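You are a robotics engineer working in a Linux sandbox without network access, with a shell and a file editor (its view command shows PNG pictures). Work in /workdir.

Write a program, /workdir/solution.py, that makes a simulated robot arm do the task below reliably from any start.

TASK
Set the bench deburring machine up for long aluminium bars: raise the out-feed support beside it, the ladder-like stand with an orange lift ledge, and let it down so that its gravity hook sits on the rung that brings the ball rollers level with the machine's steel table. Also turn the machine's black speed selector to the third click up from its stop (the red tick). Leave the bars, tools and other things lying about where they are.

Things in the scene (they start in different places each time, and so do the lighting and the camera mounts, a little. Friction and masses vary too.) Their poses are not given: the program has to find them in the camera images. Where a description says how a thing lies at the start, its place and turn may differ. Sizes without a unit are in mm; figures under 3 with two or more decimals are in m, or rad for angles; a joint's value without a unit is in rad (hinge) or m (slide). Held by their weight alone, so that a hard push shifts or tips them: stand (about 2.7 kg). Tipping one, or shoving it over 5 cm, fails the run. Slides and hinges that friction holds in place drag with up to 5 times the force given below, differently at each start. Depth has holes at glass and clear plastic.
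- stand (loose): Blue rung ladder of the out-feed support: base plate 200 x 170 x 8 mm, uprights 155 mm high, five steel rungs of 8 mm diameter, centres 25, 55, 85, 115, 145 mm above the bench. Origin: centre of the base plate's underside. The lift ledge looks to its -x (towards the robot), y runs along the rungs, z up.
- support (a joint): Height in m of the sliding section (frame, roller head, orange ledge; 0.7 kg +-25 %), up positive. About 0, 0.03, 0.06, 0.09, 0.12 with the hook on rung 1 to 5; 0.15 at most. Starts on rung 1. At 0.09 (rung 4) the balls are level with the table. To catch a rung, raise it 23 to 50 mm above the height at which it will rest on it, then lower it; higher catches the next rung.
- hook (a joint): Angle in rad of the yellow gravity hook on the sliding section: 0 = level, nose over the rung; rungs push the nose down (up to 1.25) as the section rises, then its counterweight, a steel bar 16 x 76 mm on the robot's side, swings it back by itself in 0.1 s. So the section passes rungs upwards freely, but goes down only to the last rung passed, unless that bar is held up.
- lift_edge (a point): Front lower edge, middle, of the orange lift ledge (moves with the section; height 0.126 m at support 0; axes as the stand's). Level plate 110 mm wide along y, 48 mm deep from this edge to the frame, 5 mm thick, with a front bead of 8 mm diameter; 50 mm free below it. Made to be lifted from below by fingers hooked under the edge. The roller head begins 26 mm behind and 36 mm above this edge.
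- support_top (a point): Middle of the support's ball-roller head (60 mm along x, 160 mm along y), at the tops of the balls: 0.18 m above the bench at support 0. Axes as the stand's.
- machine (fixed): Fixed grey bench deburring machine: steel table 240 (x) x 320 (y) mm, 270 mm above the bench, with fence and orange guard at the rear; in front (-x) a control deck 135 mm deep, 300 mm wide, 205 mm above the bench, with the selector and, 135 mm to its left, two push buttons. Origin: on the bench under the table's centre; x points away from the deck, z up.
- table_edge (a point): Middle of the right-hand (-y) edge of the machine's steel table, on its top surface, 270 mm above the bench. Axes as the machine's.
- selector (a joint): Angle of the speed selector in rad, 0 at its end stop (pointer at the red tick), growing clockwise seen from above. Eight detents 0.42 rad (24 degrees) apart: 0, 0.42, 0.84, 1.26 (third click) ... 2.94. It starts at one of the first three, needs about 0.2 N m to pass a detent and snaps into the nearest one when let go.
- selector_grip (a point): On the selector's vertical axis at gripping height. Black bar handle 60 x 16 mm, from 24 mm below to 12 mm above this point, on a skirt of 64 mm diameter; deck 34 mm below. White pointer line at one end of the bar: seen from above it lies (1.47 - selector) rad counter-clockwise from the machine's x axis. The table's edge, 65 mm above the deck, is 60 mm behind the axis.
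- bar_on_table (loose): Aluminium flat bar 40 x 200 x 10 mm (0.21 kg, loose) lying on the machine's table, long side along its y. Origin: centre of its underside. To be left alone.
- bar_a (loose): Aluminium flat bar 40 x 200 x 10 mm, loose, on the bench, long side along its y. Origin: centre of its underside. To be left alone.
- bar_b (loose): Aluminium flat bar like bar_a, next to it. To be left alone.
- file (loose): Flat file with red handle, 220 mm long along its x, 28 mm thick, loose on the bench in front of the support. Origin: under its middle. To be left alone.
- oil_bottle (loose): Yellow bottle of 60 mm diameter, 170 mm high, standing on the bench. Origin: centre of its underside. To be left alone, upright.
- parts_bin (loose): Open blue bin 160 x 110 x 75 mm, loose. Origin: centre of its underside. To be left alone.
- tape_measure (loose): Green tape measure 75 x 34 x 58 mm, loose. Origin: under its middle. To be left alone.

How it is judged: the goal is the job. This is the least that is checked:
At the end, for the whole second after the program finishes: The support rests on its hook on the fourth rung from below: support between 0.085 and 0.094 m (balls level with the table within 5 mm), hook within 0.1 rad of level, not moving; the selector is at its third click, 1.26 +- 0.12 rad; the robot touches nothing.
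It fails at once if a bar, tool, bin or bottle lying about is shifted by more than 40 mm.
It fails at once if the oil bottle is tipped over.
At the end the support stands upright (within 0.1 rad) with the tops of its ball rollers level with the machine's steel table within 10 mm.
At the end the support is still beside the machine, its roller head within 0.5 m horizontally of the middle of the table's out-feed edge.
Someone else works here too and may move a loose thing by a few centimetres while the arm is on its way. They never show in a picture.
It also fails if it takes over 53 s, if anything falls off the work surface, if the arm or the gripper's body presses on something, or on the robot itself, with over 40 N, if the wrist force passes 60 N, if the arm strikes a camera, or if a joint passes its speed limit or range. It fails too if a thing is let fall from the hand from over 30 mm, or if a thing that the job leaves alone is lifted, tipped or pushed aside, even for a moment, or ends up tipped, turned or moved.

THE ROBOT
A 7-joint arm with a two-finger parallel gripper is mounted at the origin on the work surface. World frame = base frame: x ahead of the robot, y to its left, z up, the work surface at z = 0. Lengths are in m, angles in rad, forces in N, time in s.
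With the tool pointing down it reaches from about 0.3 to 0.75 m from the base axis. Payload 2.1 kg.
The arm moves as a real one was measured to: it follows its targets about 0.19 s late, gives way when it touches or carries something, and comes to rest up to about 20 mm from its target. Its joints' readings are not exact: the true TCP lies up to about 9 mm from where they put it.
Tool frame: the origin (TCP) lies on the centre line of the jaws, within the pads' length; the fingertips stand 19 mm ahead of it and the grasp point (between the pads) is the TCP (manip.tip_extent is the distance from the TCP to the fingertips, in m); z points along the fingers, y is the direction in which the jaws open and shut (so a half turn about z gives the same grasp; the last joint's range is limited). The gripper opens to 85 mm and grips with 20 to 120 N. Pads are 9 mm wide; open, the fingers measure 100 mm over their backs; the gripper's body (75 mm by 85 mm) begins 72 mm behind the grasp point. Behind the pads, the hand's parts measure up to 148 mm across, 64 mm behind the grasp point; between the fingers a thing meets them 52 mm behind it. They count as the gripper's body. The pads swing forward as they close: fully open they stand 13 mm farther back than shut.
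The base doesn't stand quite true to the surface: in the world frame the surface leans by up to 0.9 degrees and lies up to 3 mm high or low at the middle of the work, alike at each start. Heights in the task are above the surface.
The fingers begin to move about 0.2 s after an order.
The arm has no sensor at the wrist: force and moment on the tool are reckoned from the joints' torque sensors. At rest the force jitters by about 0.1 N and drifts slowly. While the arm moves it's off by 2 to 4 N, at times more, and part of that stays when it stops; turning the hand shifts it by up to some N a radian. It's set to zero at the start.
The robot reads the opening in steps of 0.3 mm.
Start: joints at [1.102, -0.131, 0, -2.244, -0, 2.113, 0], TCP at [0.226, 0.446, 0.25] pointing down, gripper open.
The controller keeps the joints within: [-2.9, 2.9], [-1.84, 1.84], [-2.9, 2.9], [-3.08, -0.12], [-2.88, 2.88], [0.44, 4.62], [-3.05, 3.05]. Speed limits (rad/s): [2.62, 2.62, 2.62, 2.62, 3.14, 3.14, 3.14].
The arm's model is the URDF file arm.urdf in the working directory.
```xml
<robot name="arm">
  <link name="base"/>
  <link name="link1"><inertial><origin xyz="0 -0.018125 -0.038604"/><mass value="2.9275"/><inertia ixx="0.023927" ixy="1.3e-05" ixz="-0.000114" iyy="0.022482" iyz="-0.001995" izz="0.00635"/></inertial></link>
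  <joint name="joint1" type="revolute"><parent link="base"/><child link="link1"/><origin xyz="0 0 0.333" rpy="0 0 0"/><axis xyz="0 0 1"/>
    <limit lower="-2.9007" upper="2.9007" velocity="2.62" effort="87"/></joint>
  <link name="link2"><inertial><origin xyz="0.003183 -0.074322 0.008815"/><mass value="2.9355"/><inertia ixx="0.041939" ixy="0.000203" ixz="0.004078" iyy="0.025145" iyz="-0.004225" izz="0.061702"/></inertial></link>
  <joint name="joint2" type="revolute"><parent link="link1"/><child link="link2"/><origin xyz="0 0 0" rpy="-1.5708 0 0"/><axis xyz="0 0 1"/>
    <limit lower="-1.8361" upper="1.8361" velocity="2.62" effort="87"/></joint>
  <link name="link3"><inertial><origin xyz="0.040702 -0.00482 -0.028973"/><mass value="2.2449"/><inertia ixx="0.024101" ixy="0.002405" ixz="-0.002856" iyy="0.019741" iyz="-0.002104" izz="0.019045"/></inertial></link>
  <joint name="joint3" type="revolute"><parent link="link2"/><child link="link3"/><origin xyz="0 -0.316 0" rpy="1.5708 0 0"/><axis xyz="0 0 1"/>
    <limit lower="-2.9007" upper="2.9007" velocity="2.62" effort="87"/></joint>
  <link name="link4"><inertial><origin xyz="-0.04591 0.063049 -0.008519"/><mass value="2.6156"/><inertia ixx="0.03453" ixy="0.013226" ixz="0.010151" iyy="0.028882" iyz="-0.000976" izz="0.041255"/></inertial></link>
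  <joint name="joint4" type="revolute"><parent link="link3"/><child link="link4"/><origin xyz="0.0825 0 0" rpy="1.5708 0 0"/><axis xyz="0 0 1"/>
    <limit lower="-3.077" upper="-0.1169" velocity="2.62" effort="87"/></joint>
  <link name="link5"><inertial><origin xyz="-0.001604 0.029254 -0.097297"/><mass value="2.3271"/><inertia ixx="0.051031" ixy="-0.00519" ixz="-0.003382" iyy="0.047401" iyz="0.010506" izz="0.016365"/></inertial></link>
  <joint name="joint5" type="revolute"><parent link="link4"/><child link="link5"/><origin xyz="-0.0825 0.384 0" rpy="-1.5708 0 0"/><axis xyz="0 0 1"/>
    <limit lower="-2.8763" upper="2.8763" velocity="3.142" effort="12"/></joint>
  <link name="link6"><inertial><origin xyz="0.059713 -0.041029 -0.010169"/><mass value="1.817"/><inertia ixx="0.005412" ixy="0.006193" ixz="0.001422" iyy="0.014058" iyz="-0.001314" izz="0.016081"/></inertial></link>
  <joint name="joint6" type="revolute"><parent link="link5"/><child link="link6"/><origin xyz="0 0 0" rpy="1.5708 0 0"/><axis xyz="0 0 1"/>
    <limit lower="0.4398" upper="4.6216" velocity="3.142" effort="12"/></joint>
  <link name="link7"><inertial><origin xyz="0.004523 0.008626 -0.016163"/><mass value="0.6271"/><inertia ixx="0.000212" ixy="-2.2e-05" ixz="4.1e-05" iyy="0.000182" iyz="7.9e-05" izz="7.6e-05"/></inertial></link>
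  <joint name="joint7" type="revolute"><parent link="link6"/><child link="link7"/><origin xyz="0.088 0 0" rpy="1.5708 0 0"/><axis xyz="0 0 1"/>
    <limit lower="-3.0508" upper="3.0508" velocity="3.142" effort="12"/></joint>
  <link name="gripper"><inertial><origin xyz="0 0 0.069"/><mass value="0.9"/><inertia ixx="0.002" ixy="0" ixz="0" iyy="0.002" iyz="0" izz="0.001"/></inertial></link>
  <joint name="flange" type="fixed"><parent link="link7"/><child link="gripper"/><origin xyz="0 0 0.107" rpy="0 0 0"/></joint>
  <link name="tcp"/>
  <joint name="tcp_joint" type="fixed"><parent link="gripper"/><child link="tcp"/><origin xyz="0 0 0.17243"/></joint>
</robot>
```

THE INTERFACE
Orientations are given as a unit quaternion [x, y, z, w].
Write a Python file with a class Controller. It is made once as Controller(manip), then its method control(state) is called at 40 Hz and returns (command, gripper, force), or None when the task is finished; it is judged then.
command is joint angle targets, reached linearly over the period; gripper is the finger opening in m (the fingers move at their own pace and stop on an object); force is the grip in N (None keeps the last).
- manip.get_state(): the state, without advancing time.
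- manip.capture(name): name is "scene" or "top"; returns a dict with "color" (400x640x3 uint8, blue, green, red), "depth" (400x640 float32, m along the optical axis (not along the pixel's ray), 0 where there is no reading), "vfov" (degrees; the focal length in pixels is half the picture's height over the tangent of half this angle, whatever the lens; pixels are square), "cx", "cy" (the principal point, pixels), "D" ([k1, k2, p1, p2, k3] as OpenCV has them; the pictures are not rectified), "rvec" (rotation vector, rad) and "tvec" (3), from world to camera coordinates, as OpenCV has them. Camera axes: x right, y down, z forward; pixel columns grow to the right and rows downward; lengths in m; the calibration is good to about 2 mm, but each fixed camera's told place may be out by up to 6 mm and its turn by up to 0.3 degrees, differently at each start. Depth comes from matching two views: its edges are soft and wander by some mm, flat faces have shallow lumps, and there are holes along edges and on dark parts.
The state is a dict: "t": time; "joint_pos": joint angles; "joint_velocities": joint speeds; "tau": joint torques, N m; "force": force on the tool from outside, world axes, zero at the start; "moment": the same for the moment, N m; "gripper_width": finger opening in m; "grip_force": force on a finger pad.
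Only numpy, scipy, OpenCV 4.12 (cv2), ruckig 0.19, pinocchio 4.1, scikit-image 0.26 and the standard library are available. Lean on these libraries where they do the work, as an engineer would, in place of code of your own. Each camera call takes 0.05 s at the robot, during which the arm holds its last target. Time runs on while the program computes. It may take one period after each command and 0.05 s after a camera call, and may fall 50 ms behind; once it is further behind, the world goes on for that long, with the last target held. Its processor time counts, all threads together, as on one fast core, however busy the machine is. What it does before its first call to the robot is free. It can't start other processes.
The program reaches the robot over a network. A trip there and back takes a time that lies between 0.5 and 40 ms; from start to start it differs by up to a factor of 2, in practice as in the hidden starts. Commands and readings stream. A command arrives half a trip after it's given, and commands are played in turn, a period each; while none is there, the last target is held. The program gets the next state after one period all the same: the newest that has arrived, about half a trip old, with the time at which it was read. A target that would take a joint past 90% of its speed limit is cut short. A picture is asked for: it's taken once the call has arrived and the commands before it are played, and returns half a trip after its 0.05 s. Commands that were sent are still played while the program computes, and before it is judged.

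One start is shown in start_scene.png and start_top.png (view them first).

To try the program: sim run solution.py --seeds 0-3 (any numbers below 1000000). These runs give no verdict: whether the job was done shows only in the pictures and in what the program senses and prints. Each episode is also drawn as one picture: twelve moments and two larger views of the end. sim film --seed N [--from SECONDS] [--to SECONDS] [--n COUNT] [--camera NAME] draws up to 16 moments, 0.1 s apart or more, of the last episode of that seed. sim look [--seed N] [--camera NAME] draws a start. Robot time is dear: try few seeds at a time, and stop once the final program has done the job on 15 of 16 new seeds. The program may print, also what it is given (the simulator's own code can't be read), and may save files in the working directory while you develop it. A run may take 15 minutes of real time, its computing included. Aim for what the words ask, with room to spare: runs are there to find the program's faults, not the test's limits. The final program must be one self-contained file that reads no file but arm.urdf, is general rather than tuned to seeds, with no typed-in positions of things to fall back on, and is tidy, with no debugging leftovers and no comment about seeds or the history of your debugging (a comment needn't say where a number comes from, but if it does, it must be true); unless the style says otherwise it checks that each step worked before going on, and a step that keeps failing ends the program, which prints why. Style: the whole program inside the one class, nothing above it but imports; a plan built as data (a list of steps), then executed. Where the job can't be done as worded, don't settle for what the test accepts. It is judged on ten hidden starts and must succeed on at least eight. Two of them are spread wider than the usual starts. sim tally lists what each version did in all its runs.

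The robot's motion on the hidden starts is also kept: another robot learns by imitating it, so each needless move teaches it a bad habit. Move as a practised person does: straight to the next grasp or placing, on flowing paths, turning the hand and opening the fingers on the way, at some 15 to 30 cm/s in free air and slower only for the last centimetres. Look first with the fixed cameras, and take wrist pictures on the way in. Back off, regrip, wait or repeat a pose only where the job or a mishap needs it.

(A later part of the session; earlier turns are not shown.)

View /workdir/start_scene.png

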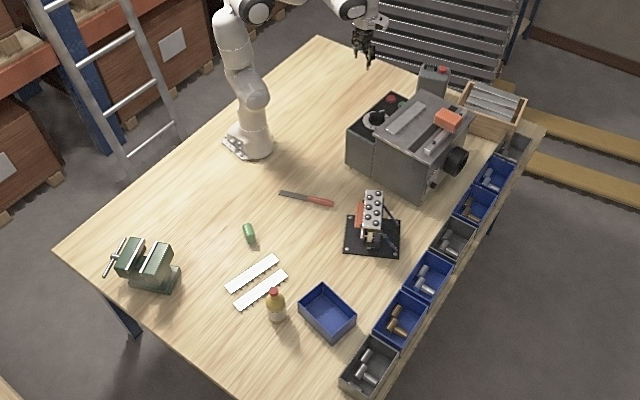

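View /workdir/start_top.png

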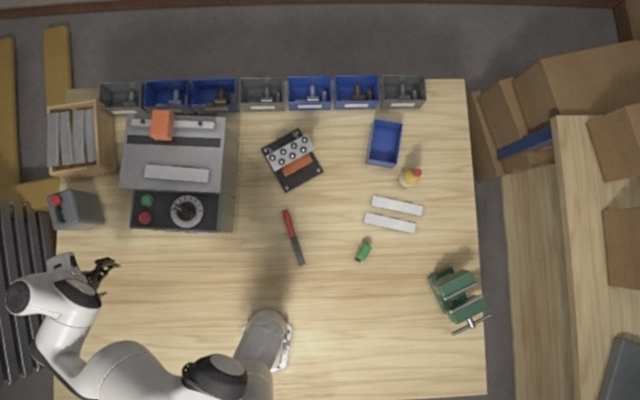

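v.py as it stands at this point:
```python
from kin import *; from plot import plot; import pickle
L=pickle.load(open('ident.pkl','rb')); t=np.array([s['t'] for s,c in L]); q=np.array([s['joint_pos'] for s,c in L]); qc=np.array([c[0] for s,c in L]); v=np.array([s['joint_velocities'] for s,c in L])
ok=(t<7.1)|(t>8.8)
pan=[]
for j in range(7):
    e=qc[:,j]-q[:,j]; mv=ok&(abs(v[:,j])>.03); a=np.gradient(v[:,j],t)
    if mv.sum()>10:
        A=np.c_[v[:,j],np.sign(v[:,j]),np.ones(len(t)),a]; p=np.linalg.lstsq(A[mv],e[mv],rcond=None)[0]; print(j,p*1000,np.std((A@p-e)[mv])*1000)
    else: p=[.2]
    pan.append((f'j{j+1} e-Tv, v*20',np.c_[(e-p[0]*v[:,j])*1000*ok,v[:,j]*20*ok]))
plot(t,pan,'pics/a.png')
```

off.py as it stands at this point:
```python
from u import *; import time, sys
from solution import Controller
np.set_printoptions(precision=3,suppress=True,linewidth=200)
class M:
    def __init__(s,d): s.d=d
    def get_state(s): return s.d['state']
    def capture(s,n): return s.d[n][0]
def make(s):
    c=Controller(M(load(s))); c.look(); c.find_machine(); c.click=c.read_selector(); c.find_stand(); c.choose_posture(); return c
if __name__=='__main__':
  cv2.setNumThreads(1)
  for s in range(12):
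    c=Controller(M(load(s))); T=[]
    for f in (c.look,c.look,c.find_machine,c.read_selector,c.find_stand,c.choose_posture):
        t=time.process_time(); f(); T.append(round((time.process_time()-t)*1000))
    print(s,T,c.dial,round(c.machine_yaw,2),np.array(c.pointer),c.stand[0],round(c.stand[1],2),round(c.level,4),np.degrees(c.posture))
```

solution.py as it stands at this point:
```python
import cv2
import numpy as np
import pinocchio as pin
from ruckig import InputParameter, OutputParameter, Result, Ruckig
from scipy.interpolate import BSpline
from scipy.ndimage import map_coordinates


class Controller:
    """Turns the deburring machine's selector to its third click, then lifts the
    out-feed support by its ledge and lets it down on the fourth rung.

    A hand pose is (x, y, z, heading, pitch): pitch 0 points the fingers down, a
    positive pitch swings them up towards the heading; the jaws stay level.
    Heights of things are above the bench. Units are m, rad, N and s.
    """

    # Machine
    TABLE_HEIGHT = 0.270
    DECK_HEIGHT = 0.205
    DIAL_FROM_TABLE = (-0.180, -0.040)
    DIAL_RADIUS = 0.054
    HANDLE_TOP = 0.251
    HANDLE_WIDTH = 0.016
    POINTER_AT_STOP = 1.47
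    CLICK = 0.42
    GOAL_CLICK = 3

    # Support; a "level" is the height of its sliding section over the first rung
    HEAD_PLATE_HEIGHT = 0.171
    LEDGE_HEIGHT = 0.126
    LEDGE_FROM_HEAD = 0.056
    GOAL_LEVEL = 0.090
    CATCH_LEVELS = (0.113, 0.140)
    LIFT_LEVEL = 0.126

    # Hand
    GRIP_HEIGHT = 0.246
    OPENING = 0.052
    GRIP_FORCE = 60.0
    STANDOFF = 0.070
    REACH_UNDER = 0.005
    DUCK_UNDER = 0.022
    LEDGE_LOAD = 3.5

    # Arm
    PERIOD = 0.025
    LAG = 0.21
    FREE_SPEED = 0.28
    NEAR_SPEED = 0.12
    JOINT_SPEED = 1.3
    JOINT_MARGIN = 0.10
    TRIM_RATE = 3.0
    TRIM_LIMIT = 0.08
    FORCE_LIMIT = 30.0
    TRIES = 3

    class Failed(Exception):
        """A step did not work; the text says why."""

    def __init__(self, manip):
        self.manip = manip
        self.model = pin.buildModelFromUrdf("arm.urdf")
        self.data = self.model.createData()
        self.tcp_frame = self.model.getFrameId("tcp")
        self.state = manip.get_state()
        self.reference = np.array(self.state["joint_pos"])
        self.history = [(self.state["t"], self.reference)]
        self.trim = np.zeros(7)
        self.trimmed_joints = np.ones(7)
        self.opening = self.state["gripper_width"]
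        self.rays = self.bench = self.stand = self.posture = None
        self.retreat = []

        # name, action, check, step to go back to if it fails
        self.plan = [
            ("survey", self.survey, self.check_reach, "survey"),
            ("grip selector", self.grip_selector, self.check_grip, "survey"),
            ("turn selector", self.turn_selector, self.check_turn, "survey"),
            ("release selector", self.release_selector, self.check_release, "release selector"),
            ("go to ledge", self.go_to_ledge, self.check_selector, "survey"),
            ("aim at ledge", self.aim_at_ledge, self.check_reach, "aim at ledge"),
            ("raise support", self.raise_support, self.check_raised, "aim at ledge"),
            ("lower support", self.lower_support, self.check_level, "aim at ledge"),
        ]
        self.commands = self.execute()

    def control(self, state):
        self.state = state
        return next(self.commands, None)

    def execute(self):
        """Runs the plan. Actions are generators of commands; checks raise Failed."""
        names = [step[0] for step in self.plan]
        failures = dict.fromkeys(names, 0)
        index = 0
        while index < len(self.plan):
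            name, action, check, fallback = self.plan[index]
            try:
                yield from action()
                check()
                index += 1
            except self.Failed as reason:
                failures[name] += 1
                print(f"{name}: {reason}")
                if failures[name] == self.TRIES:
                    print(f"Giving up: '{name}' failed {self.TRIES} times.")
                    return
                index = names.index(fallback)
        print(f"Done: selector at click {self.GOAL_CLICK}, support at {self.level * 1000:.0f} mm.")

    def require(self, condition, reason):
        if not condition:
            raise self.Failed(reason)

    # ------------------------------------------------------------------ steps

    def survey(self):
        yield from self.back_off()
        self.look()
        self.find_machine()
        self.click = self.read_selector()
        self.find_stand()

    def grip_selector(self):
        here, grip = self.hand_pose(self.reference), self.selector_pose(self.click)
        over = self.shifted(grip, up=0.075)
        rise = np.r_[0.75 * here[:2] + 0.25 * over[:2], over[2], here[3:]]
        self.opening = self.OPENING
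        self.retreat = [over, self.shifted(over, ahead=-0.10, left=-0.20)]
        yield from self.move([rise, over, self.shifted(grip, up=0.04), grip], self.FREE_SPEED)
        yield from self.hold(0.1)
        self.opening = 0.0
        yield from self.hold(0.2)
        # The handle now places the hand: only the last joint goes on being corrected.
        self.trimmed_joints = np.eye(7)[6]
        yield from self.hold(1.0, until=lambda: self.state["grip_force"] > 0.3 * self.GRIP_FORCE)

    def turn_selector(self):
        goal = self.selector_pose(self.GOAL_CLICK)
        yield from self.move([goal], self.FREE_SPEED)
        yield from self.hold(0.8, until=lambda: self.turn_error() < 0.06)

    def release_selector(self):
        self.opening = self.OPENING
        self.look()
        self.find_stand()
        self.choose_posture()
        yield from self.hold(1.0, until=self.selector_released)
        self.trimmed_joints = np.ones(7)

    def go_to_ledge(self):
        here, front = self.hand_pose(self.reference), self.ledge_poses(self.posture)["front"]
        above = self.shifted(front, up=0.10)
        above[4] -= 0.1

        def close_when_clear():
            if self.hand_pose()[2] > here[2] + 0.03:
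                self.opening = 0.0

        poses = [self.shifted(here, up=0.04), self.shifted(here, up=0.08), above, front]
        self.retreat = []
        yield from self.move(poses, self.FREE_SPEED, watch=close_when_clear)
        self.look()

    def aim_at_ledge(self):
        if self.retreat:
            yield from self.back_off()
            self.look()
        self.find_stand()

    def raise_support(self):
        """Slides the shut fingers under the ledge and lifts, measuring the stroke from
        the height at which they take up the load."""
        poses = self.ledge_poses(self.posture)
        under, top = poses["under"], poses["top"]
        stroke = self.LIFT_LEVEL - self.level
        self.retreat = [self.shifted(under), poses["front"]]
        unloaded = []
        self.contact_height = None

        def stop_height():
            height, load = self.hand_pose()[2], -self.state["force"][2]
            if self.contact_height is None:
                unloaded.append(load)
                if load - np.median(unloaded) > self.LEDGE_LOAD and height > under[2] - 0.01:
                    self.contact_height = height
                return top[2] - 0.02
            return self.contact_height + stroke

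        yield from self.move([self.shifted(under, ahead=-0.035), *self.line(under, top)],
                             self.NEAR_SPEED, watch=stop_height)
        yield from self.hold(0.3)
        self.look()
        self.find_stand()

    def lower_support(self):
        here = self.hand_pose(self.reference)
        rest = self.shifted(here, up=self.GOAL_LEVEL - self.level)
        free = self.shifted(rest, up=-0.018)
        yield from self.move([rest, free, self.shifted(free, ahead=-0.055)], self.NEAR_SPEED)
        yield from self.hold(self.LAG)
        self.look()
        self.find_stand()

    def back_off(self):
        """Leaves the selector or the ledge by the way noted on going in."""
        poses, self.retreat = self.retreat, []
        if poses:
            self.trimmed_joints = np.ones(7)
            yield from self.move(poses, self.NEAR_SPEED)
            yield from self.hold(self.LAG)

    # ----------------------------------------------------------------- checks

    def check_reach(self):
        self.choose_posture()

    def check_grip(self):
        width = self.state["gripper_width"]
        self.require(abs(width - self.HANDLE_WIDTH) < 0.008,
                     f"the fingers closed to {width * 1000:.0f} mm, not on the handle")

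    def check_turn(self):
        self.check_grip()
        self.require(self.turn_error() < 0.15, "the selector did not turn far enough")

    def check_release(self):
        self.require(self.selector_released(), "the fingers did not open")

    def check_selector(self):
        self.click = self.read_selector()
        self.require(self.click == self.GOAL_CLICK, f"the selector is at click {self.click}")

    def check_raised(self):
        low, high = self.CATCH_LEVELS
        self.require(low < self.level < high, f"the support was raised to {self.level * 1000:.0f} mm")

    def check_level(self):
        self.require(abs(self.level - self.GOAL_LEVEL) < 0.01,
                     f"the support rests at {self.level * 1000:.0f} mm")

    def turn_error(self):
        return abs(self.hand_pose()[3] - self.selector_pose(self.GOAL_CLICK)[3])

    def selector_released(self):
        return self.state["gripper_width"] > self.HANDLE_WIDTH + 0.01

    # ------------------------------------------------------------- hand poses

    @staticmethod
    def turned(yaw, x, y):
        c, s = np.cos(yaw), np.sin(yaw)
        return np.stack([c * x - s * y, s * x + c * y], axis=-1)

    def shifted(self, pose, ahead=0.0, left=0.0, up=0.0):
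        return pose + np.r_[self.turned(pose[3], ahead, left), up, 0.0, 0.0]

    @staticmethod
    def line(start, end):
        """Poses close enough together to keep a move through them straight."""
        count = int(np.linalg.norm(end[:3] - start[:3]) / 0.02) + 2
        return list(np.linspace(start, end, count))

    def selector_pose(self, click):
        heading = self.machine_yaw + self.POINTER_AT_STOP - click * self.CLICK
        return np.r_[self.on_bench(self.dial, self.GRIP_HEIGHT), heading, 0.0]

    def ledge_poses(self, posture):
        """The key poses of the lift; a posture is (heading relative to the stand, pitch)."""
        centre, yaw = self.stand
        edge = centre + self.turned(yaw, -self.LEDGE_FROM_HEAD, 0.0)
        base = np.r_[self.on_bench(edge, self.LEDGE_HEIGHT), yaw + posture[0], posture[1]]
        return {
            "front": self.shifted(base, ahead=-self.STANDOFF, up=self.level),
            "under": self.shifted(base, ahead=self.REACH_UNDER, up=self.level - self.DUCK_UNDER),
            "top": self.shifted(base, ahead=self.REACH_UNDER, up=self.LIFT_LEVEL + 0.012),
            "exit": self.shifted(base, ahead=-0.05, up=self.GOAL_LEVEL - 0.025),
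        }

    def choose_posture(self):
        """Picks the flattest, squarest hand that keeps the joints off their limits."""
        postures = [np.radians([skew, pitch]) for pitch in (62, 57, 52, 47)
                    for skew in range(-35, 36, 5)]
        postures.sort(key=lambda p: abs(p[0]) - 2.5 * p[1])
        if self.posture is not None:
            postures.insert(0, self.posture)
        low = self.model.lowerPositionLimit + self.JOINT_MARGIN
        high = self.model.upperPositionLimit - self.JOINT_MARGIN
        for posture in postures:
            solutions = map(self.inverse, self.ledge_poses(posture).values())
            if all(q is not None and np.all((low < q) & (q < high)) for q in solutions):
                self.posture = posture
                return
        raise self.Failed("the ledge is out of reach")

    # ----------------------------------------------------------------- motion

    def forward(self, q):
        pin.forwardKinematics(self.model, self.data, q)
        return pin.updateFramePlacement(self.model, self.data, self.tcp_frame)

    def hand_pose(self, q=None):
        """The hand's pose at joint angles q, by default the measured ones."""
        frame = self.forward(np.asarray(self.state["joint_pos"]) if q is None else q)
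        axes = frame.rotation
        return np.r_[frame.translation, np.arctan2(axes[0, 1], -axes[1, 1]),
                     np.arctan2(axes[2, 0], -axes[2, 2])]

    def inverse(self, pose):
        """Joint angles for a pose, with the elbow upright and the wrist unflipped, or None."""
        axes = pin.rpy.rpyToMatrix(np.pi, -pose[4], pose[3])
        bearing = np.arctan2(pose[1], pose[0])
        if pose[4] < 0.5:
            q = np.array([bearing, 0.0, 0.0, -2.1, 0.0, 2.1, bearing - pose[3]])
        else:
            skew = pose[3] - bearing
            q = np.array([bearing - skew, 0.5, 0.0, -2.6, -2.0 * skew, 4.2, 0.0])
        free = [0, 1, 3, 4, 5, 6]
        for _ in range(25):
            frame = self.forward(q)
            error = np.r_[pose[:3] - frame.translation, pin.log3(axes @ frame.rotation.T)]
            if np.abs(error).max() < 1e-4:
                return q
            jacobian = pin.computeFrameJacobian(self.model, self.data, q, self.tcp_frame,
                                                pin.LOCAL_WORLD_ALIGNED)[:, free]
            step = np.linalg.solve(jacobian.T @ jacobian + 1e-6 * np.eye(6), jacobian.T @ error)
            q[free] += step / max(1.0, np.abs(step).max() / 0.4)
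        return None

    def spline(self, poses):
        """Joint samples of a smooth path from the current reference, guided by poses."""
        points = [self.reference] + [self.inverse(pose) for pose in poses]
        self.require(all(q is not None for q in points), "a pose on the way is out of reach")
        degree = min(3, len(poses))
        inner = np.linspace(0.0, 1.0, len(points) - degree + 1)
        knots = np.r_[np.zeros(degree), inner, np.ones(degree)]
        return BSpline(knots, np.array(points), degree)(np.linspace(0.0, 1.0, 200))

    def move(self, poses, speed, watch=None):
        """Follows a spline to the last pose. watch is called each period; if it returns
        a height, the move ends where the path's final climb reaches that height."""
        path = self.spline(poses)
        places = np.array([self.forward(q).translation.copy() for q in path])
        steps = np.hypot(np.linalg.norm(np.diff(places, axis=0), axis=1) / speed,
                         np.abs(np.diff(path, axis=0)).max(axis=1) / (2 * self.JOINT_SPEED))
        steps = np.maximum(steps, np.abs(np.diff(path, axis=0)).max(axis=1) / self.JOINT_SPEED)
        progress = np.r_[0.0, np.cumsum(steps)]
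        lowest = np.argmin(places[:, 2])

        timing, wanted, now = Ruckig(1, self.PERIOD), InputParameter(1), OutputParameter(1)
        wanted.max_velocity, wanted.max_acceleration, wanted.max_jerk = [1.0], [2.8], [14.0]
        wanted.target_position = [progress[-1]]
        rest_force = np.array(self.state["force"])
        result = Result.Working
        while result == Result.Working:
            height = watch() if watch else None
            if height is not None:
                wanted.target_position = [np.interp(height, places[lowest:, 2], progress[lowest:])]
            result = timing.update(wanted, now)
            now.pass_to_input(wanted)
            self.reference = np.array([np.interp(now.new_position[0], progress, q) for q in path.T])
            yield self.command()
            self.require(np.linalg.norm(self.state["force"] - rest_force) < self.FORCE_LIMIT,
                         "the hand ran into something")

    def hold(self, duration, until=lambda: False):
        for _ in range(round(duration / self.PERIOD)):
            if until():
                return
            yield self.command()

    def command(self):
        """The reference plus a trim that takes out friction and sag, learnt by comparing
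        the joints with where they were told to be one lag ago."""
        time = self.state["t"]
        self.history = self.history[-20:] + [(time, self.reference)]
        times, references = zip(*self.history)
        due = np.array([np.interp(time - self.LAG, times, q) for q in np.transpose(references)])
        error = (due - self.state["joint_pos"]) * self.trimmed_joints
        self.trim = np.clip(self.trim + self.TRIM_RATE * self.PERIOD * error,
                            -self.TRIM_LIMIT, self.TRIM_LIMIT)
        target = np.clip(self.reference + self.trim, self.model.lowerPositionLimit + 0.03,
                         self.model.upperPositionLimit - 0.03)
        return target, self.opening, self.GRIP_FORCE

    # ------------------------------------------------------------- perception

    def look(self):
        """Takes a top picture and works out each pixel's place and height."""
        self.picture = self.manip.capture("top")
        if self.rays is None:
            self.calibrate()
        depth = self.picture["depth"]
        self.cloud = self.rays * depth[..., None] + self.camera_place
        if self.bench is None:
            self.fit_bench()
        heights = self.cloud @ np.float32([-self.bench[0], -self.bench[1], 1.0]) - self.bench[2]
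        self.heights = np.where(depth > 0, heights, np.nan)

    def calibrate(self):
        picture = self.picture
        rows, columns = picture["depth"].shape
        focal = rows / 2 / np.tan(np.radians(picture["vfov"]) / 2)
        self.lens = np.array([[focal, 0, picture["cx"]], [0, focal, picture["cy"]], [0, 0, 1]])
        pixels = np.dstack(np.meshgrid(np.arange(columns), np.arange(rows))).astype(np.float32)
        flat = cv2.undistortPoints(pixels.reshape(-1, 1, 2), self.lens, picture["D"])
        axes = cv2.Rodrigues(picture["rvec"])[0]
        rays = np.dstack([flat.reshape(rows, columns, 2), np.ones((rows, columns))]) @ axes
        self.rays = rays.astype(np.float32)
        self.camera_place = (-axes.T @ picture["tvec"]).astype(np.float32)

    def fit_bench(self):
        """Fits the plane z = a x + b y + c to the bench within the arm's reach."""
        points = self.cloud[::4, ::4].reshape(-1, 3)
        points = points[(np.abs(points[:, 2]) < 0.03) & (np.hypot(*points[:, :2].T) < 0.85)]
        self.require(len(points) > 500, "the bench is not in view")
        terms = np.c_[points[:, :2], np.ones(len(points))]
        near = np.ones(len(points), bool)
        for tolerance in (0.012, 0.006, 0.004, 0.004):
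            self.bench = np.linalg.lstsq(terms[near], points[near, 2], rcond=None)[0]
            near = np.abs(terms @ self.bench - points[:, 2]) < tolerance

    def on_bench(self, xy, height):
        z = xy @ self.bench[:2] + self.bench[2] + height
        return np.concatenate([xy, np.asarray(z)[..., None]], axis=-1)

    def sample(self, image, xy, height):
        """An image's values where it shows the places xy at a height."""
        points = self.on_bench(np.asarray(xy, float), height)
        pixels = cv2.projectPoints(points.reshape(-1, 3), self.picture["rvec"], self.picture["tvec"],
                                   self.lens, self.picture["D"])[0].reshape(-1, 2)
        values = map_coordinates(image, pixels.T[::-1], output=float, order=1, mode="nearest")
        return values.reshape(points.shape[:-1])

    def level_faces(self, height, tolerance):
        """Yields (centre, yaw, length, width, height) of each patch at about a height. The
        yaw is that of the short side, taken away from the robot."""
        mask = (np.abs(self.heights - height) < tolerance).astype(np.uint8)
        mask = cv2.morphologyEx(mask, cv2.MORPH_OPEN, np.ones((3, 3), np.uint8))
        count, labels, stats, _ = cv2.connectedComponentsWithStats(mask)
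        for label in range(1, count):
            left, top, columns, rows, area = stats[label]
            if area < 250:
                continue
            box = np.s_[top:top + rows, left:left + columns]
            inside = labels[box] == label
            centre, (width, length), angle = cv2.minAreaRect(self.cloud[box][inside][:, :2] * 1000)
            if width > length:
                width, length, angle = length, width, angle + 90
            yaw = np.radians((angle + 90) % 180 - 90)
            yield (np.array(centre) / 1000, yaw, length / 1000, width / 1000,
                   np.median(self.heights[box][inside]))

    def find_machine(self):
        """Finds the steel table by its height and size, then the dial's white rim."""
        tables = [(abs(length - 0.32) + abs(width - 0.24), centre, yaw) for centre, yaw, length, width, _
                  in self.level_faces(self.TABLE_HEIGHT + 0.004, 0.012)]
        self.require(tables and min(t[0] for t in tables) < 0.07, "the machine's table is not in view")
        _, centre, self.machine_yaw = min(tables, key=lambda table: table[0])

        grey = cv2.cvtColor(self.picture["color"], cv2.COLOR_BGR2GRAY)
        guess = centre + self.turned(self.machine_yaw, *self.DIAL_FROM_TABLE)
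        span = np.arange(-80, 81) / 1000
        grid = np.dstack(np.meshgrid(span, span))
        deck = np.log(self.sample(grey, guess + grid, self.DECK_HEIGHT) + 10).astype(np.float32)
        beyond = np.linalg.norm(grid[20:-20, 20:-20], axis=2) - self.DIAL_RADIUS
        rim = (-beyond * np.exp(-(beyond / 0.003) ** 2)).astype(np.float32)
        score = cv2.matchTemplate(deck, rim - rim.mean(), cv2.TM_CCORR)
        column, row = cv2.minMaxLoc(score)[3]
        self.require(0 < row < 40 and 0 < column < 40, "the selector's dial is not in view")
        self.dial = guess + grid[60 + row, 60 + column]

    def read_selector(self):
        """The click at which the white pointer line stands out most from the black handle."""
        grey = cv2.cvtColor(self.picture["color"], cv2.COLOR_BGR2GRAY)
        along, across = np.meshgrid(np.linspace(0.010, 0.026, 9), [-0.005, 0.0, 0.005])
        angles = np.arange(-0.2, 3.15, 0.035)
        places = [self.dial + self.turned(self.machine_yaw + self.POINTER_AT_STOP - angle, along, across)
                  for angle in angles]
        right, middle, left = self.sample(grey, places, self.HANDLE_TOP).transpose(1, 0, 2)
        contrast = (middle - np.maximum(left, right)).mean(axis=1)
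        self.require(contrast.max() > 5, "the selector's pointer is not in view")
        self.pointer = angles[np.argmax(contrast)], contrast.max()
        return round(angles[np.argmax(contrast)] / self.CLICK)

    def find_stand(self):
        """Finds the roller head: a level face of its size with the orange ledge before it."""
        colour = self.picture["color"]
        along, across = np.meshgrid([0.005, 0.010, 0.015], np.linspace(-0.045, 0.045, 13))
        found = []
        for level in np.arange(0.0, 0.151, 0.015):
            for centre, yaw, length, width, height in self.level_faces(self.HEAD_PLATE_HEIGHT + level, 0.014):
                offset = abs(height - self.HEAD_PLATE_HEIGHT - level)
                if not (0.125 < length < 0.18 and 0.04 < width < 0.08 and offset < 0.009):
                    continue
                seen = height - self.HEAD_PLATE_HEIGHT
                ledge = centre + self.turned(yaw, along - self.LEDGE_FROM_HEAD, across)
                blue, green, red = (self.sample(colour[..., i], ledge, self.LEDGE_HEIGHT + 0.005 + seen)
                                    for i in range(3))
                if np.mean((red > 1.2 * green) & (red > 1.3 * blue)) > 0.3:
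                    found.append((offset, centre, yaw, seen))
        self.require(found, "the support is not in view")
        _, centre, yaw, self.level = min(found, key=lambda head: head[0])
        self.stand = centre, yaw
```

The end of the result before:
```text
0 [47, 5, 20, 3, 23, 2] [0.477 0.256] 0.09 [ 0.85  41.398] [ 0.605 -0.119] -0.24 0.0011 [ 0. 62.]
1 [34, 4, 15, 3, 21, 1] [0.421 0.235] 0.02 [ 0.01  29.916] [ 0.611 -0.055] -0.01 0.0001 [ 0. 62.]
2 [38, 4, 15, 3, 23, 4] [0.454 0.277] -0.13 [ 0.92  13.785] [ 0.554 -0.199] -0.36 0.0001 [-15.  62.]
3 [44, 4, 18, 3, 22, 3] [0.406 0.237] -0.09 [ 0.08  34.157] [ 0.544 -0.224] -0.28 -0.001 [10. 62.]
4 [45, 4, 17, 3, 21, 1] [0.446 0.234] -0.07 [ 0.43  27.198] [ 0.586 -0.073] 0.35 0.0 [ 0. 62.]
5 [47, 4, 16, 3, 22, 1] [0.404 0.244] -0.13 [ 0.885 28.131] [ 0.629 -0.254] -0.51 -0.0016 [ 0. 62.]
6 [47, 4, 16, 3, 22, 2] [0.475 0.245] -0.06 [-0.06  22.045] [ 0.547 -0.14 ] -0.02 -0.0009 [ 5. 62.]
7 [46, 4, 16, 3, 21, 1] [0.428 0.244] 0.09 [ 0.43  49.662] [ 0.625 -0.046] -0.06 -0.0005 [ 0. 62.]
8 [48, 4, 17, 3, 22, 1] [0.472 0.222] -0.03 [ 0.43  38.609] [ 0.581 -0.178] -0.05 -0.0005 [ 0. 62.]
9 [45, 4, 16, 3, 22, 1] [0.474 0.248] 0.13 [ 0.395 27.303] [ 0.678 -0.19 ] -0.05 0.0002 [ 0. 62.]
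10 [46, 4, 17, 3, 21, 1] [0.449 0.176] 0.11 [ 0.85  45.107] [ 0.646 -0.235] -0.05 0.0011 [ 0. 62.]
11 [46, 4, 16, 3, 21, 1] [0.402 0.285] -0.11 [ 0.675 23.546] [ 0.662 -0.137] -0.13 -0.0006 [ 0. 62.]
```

```bash
cd /workdir; cat > v.py <<'E'
from off import *
rows=[]
for s in range(12):
    c=make(s); col=[]
    for k in (0,1):
        c.picture=c.manip.d['top'][k]; c.read_selector(); print(s,k,np.array(c.pointer))
        g=np.arange(60,-60,-.4)/1000; X,Y=np.meshgrid(g,g,indexing='ij')
        im=np.dstack([c.sample(c.picture['color'][...,i],c.dial+c.turned(c.machine_yaw,X,Y),.251) for i in range(3)]).astype(np.uint8).copy()
        for j in range(4):
            a=1.47-.42*j
            for r in (.005,.034): cv2.circle(im,(int(150-np.sin(a)*r*2500),int(150-np.cos(a)*r*2500)),2,(0,255,0),-1)
        col.append(im)
    rows.append(np.vstack(col))
cv2.imwrite('pics/a.png',np.vstack([np.hstack(rows[:6]),np.hstack(rows[6:])]))
E
python3 v.py
```

View /workdir/pics/a.png

```text
0 0 [ 0.85  41.398]
0 1 [ 0.85  41.822]
1 0 [ 0.01  29.916]
1 1 [ 0.01  30.655]
2 0 [ 0.92  13.785]
2 1 [ 0.92 12.35]
3 0 [ 0.08  34.157]
3 1 [ 0.045 36.072]
4 0 [ 0.43  27.198]
4 1 [ 0.43  26.122]
5 0 [ 0.885 28.131]
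5 1 [ 0.885 28.635]
6 0 [-0.06  22.045]
6 1 [-0.06  22.298]
7 0 [ 0.43  49.662]
7 1 [ 0.43  46.953]
8 0 [ 0.43  38.609]
8 1 [ 0.43  39.778]
9 0 [ 0.395 27.303]
9 1 [ 0.395 27.467]
10 0 [ 0.85  45.107]
10 1 [ 0.85  44.854]
11 0 [ 0.675 23.546]
11 1 [ 0.64  24.846]
```

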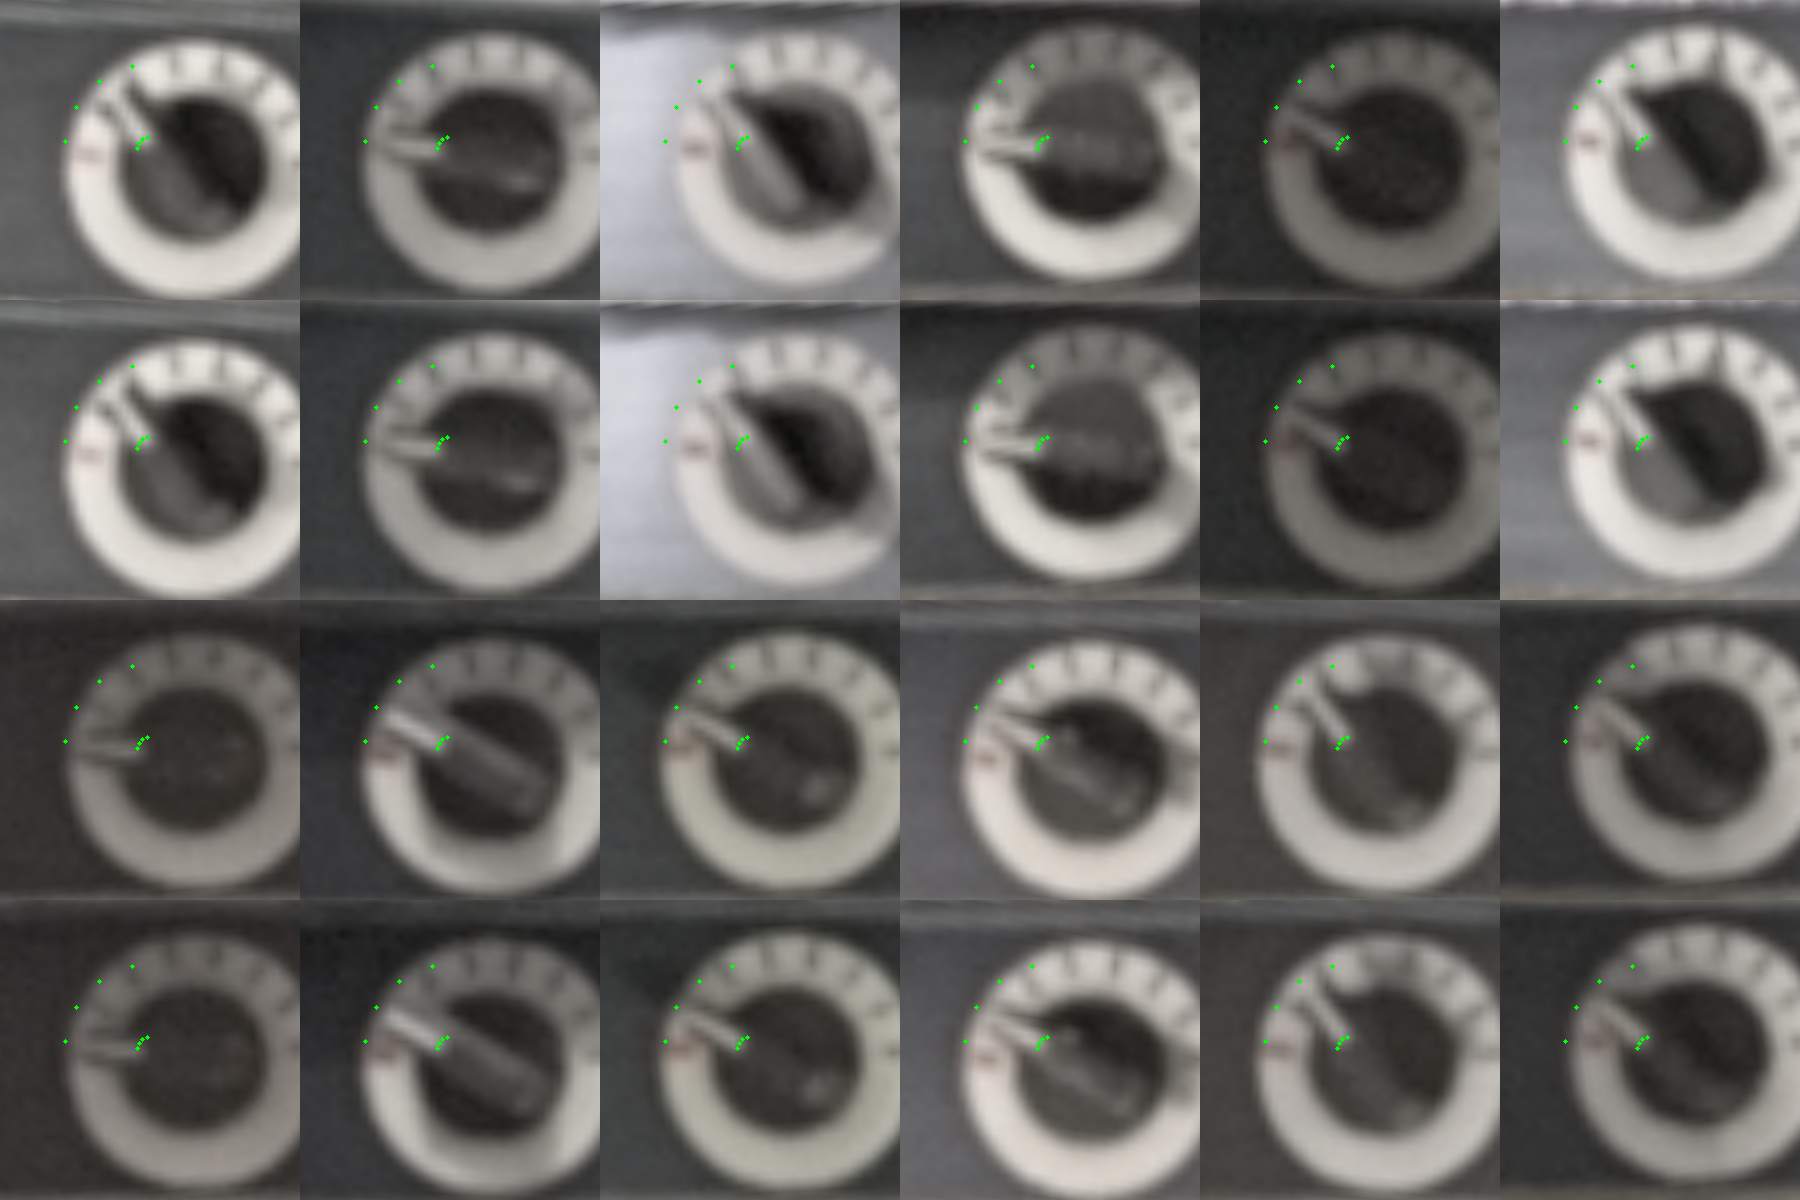

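```bash
cd /workdir; python3 - <<'E'
s=open('solution.py').read()
def rep(a,b,n=1):
    global s
    assert s.count(a)>=1,a
    s=s.replace(a,b)
rep('''    CLICK = 0.42
    GOAL_CLICK = 3
''','''    SELECTOR_GOAL = 1.26
''')
rep('selector at click {self.GOAL_CLICK}','selector at {self.selector:.2f} rad')
rep('self.click = self.read_selector()','self.read_selector()')
rep('self.selector_pose(self.click)','self.selector_pose(self.selector)')
rep('self.require(self.click == self.GOAL_CLICK, f"the selector is at click {self.click}")','''self.require(abs(self.selector - self.SELECTOR_GOAL) < 0.15,
                     f"the selector is at {self.selector:.2f} rad")''')
rep('self.GOAL_CLICK','self.SELECTOR_GOAL')
rep('def selector_pose(self, click)','def selector_pose(self, angle)')
rep('- click * self.CLICK','- angle')
rep('The click at which','Finds the angle at which')
rep('''        self.pointer = angles[np.argmax(contrast)], contrast.max()
        return round(angles[np.argmax(contrast)] / self.CLICK)
''','''        self.selector = np.average(angles, weights=np.maximum(contrast - 0.7 * contrast.max(), 0))
''')
rep('''        _, centre, self.machine_yaw = min(tables, key=lambda table: table[0])

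        grey = cv2.cvtColor(self.picture["color"], cv2.COLOR_BGR2GRAY)
        guess = centre + self.turned(self.machine_yaw, *self.DIAL_FROM_TABLE)
''','''        _, centre, yaw = min(tables, key=lambda table: table[0])
        grey = cv2.cvtColor(self.picture["color"], cv2.COLOR_BGR2GRAY)

        # The deck's long edges are sharpest when averaged along their true direction.
        along, across = np.meshgrid(np.arange(-0.275, -0.10, 0.002), np.linspace(-0.13, 0.13, 20))
        yaws = yaw + np.linspace(-0.08, 0.08, 21)
        strips = self.sample(grey, [centre + self.turned(y, along, across) for y in yaws], self.DECK_HEIGHT)
        sharpness = np.square(np.diff(np.log(strips + 10).mean(axis=1))).sum(axis=1)
        self.machine_yaw = yaws[np.argmax(sharpness)]

        guess = centre + self.turned(self.machine_yaw, *self.DIAL_FROM_TABLE)
''')
open('solution.py','w').write(s)
E
sed -i 's/c.click=c.read/c.read/; s/np.array(c.pointer)/round(c.selector,2)/' off.py; python3 off.py
cat > clear.py <<'E'
from off import *
import pinocchio as pin
from scipy.spatial import cKDTree
def spheres(c,q,w):
    pin.framesForwardKinematics(c.model,c.data,q); o=c.data.oMi; T=c.data.oMf[c.tcp_frame]; S=[]
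    def cap(M,a,b,r,n,tag): S.extend([(*M.act(np.array(p,float)),r,tag) for p in np.linspace(a,b,n)])
    cap(o[4],(0,0,-.06),(0,0,.06),.06,3,0); cap(o[5],(0,0,-.3),(0,0,-.2),.06,3,0); cap(o[5],(0,.08,-.2),(0,.07,0),.04,6,1)
    cap(o[6],(0,0,-.06),(0,0,.01),.052,3,1); cap(o[7],(0,0,-.06),(0,0,.08),.048,5,1); cap(o[7],(.045,.045,.08),(.045,.045,.08),.03,1,1)
    cap(T,(0,0,-.16),(0,0,-.1),.045,3,2); cap(T,(0,-.056,-.064),(0,.056,-.064),.02,5,2)
    for sg in(-1,1): cap(T,(0,sg*(w/2+.004),.013),(0,sg*(w/2+.004),-.02),.006,4,3)
    return np.array(S)
def box(P,ctr,yaw,hx,hy,top):
    L=Controller.turned(-yaw,P[:,0]-ctr[0],P[:,1]-ctr[1]); d=np.c_[abs(L[:,0])-hx,abs(L[:,1])-hy,P[:,2]-top]
    return np.linalg.norm(np.maximum(d,0),axis=1)+np.minimum(d.max(1),0)-P[:,3]
def drive(c,g):
    out=[]
    for cmd in g:
        c.state=dict(c.state,t=c.state['t']+.025,joint_pos=c.reference); out.append((c.reference,c.opening))
    return out
def report(c,name,tr):
    tc=c.dial-c.turned(c.machine_yaw,*c.DIAL_FROM_TABLE); R=[]
    for q,w in tr:
        S=spheres(c,q,.052 if c.hand_pose(q)[1]>.1 else 0)
        mach=min(box(S,tc,c.machine_yaw,.12,.16,.28).min(),box(S,tc+c.turned(c.machine_yaw,-.187,0),c.machine_yaw,.068,.15,.207).min())
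        hd=box(S,c.dial,c.machine_yaw+1.47-c.selector,.03,.008,.251).min()
        st=min(box(S,c.stand[0],c.stand[1],.03,.08,.18).min(),box(S,c.stand[0]+c.turned(c.stand[1],-.03,0),c.stand[1],.026,.055,.135).min())
        W=S[S[:,4]==1]; base=(np.linalg.norm(np.c_[W[:,:2],np.maximum(W[:,2]-.333,0)],axis=1)-W[:,3]-.07).min()
        R.append([mach,hd,st,(W[:,2]-W[:,3]).min(),base,min((q-c.model.lowerPositionLimit).min(),(c.model.upperPositionLimit-q).min())])
    P=np.array([c.hand_pose(q) for q,w in tr]); v=np.linalg.norm(np.diff(P[:,:3],axis=0),axis=1)
    print('  ',name,'T %.1f len %.2f direct %.2f vmax %.2f zmax %.2f'%(len(tr)/40,v.sum(),np.linalg.norm(P[-1,:3]-P[0,:3]),v.max()*40,P[:,2].max()),'mach,handle,stand,bench,base,lim',np.min(R,0)); return P
if __name__=='__main__':
  im=np.full((800,1600,3),255,np.uint8)
  for s in range(12):
    c=make(s); print(s,np.degrees(c.posture))
    A=report(c,'sel ',drive(c,c.grip_selector())); drive(c,c.turn_selector()); c.selector=1.26
    B=report(c,'tran',drive(c,c.go_to_ledge()))
    for P in(A,B):
        col=tuple(int(x) for x in np.random.RandomState(s).randint(0,220,3))
        cv2.polylines(im,[np.c_[450-P[:,1]*900,750-P[:,0]*900].astype(np.int32)],False,col); cv2.polylines(im,[np.c_[1250-P[:,1]*900,700-P[:,2]*900].astype(np.int32)],False,col)
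  cv2.imwrite('pics/a.png',im)
E
python3 clear.py
```

View /workdir/pics/a.png

```text
0 [44, 5, 26, 3, 20, 1] [0.477 0.257] 0.06 0.86 [ 0.605 -0.119] -0.24 0.0011 [ 0. 62.]
1 [32, 3, 27, 3, 20, 1] [0.421 0.235] -0.02 -0.01 [ 0.611 -0.055] -0.01 0.0001 [ 0. 62.]
2 [33, 4, 28, 2, 21, 3] [0.454 0.277] -0.13 0.91 [ 0.554 -0.199] -0.36 0.0001 [-15.  62.]
3 [33, 4, 28, 2, 20, 2] [0.406 0.237] -0.09 0.06 [ 0.544 -0.224] -0.28 -0.001 [10. 62.]
4 [34, 4, 28, 2, 22, 1] [0.446 0.234] -0.11 0.39 [ 0.586 -0.073] 0.35 0.0 [ 0. 62.]
5 [34, 4, 27, 2, 21, 1] [0.404 0.243] -0.14 0.85 [ 0.629 -0.254] -0.51 -0.0016 [ 0. 62.]
6 [35, 3, 28, 3, 19, 2] [0.474 0.245] -0.05 -0.0 [ 0.547 -0.14 ] -0.02 -0.0009 [ 5. 62.]
7 [34, 4, 25, 3, 22, 1] [0.429 0.244] 0.1 0.43 [ 0.625 -0.046] -0.06 -0.0005 [ 0. 62.]
8 [33, 4, 27, 2, 21, 1] [0.472 0.222] -0.04 0.36 [ 0.581 -0.178] -0.05 -0.0005 [ 0. 62.]
9 [35, 3, 29, 2, 21, 1] [0.474 0.248] 0.13 0.41 [ 0.678 -0.19 ] -0.05 0.0002 [ 0. 62.]
10 [34, 4, 28, 2, 23, 1] [0.449 0.176] 0.1 0.85 [ 0.646 -0.235] -0.05 0.0011 [ 0. 62.]
11 [35, 3, 28, 3, 19, 1] [0.402 0.285] -0.11 0.66 [ 0.662 -0.137] -0.13 -0.0006 [ 0. 62.]
0 [ 0. 62.]
   sel  T 3.2 len 0.37 direct 0.31 vmax 0.28 zmax 0.31 mach,handle,stand,bench,base,lim [0.012 0.015 0.268 0.389 0.283 0.834]
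   tran T 2.7 len 0.48 direct 0.37 vmax 0.25 zmax 0.28 mach,handle,stand,bench,base,lim [-0.031 -0.003  0.028  0.12   0.074  0.123]
1 [ 0. 62.]
   sel  T 3.2 len 0.35 direct 0.29 vmax 0.27 zmax 0.31 mach,handle,stand,bench,base,lim [0.004 0.016 0.241 0.391 0.27  0.759]
   tran T 2.8 len 0.44 direct 0.32 vmax 0.26 zmax 0.28 mach,handle,stand,bench,base,lim [-0.051  0.004  0.02   0.121  0.074  0.121]
2 [-15.  62.]
   sel  T 3.1 len 0.35 direct 0.28 vmax 0.27 zmax 0.31 mach,handle,stand,bench,base,lim [0.015 0.015 0.35  0.392 0.283 0.834]
   tran T 3.0 len 0.60 direct 0.43 vmax 0.27 zmax 0.28 mach,handle,stand,bench,base,lim [-0.067  0.006  0.031  0.117  0.075  0.165]
3 [10. 62.]
   sel  T 3.1 len 0.34 direct 0.28 vmax 0.27 zmax 0.31 mach,handle,stand,bench,base,lim [0.008 0.016 0.371 0.395 0.265 0.728]
   tran T 3.2 len 0.63 direct 0.45 vmax 0.28 zmax 0.28 mach,handle,stand,bench,base,lim [-0.029  0.011  0.002  0.128  0.054  0.17 ]
4 [ 0. 62.]
   sel  T 3.2 len 0.37 direct 0.31 vmax 0.27 zmax 0.31 mach,handle,stand,bench,base,lim [0.005 0.015 0.224 0.39  0.281 0.826]
   tran T 3.1 len 0.63 direct 0.37 vmax 0.28 zmax 0.28 mach,handle,stand,bench,base,lim [-0.025  0.006 -0.005  0.121  0.112  0.369]
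5 [ 0. 62.]
   sel  T 3.1 len 0.33 direct 0.27 vmax 0.27 zmax 0.31 mach,handle,stand,bench,base,lim [0.012 0.015 0.418 0.389 0.264 0.721]
   tran T 3.0 len 0.62 direct 0.47 vmax 0.26 zmax 0.28 mach,handle,stand,bench,base,lim [-0.063  0.013  0.044  0.119  0.143  0.291]
6 [ 5. 62.]
   sel  T 3.3 len 0.38 direct 0.32 vmax 0.27 zmax 0.32 mach,handle,stand,bench,base,lim [0.01  0.016 0.299 0.397 0.283 0.834]
   tran T 3.2 len 0.65 direct 0.41 vmax 0.28 zmax 0.29 mach,handle,stand,bench,base,lim [-0.024  0.012 -0.01   0.13   0.037  0.141]
7 [ 0. 62.]
   sel  T 3.1 len 0.35 direct 0.29 vmax 0.27 zmax 0.31 mach,handle,stand,bench,base,lim [0.004 0.015 0.232 0.388 0.276 0.791]
   tran T 2.6 len 0.43 direct 0.31 vmax 0.26 zmax 0.27 mach,handle,stand,bench,base,lim [-0.045 -0.001  0.031  0.12   0.084  0.143]
8 [ 0. 62.]
   sel  T 3.3 len 0.39 direct 0.33 vmax 0.27 zmax 0.31 mach,handle,stand,bench,base,lim [0.006 0.016 0.299 0.392 0.283 0.834]
   tran T 3.1 len 0.58 direct 0.41 vmax 0.28 zmax 0.28 mach,handle,stand,bench,base,lim [-0.03   0.008 -0.007  0.124  0.074  0.219]
9 [ 0. 62.]
   sel  T 3.2 len 0.38 direct 0.32 vmax 0.27 zmax 0.31 mach,handle,stand,bench,base,lim [0.003 0.015 0.358 0.388 0.283 0.834]
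   tran T 3.0 len 0.59 direct 0.45 vmax 0.27 zmax 0.28 mach,handle,stand,bench,base,lim [-0.03   0.005  0.014  0.121  0.167  0.388]
10 [ 0. 62.]
   sel  T 3.4 len 0.41 direct 0.35 vmax 0.27 zmax 0.31 mach,handle,stand,bench,base,lim [0.015 0.015 0.322 0.392 0.271 0.762]
   tran T 3.0 len 0.58 direct 0.43 vmax 0.28 zmax 0.28 mach,handle,stand,bench,base,lim [-0.021  0.008  0.019  0.124  0.159  0.395]
11 [ 0. 62.]
   sel  T 3.0 len 0.31 direct 0.24 vmax 0.27 zmax 0.31 mach,handle,stand,bench,base,lim [0.014 0.016 0.362 0.395 0.277 0.8  ]
   tran T 2.9 len 0.56 direct 0.44 vmax 0.27 zmax 0.28 mach,handle,stand,bench,base,lim [-0.049  0.013  0.04   0.127  0.136  0.29 ]
```

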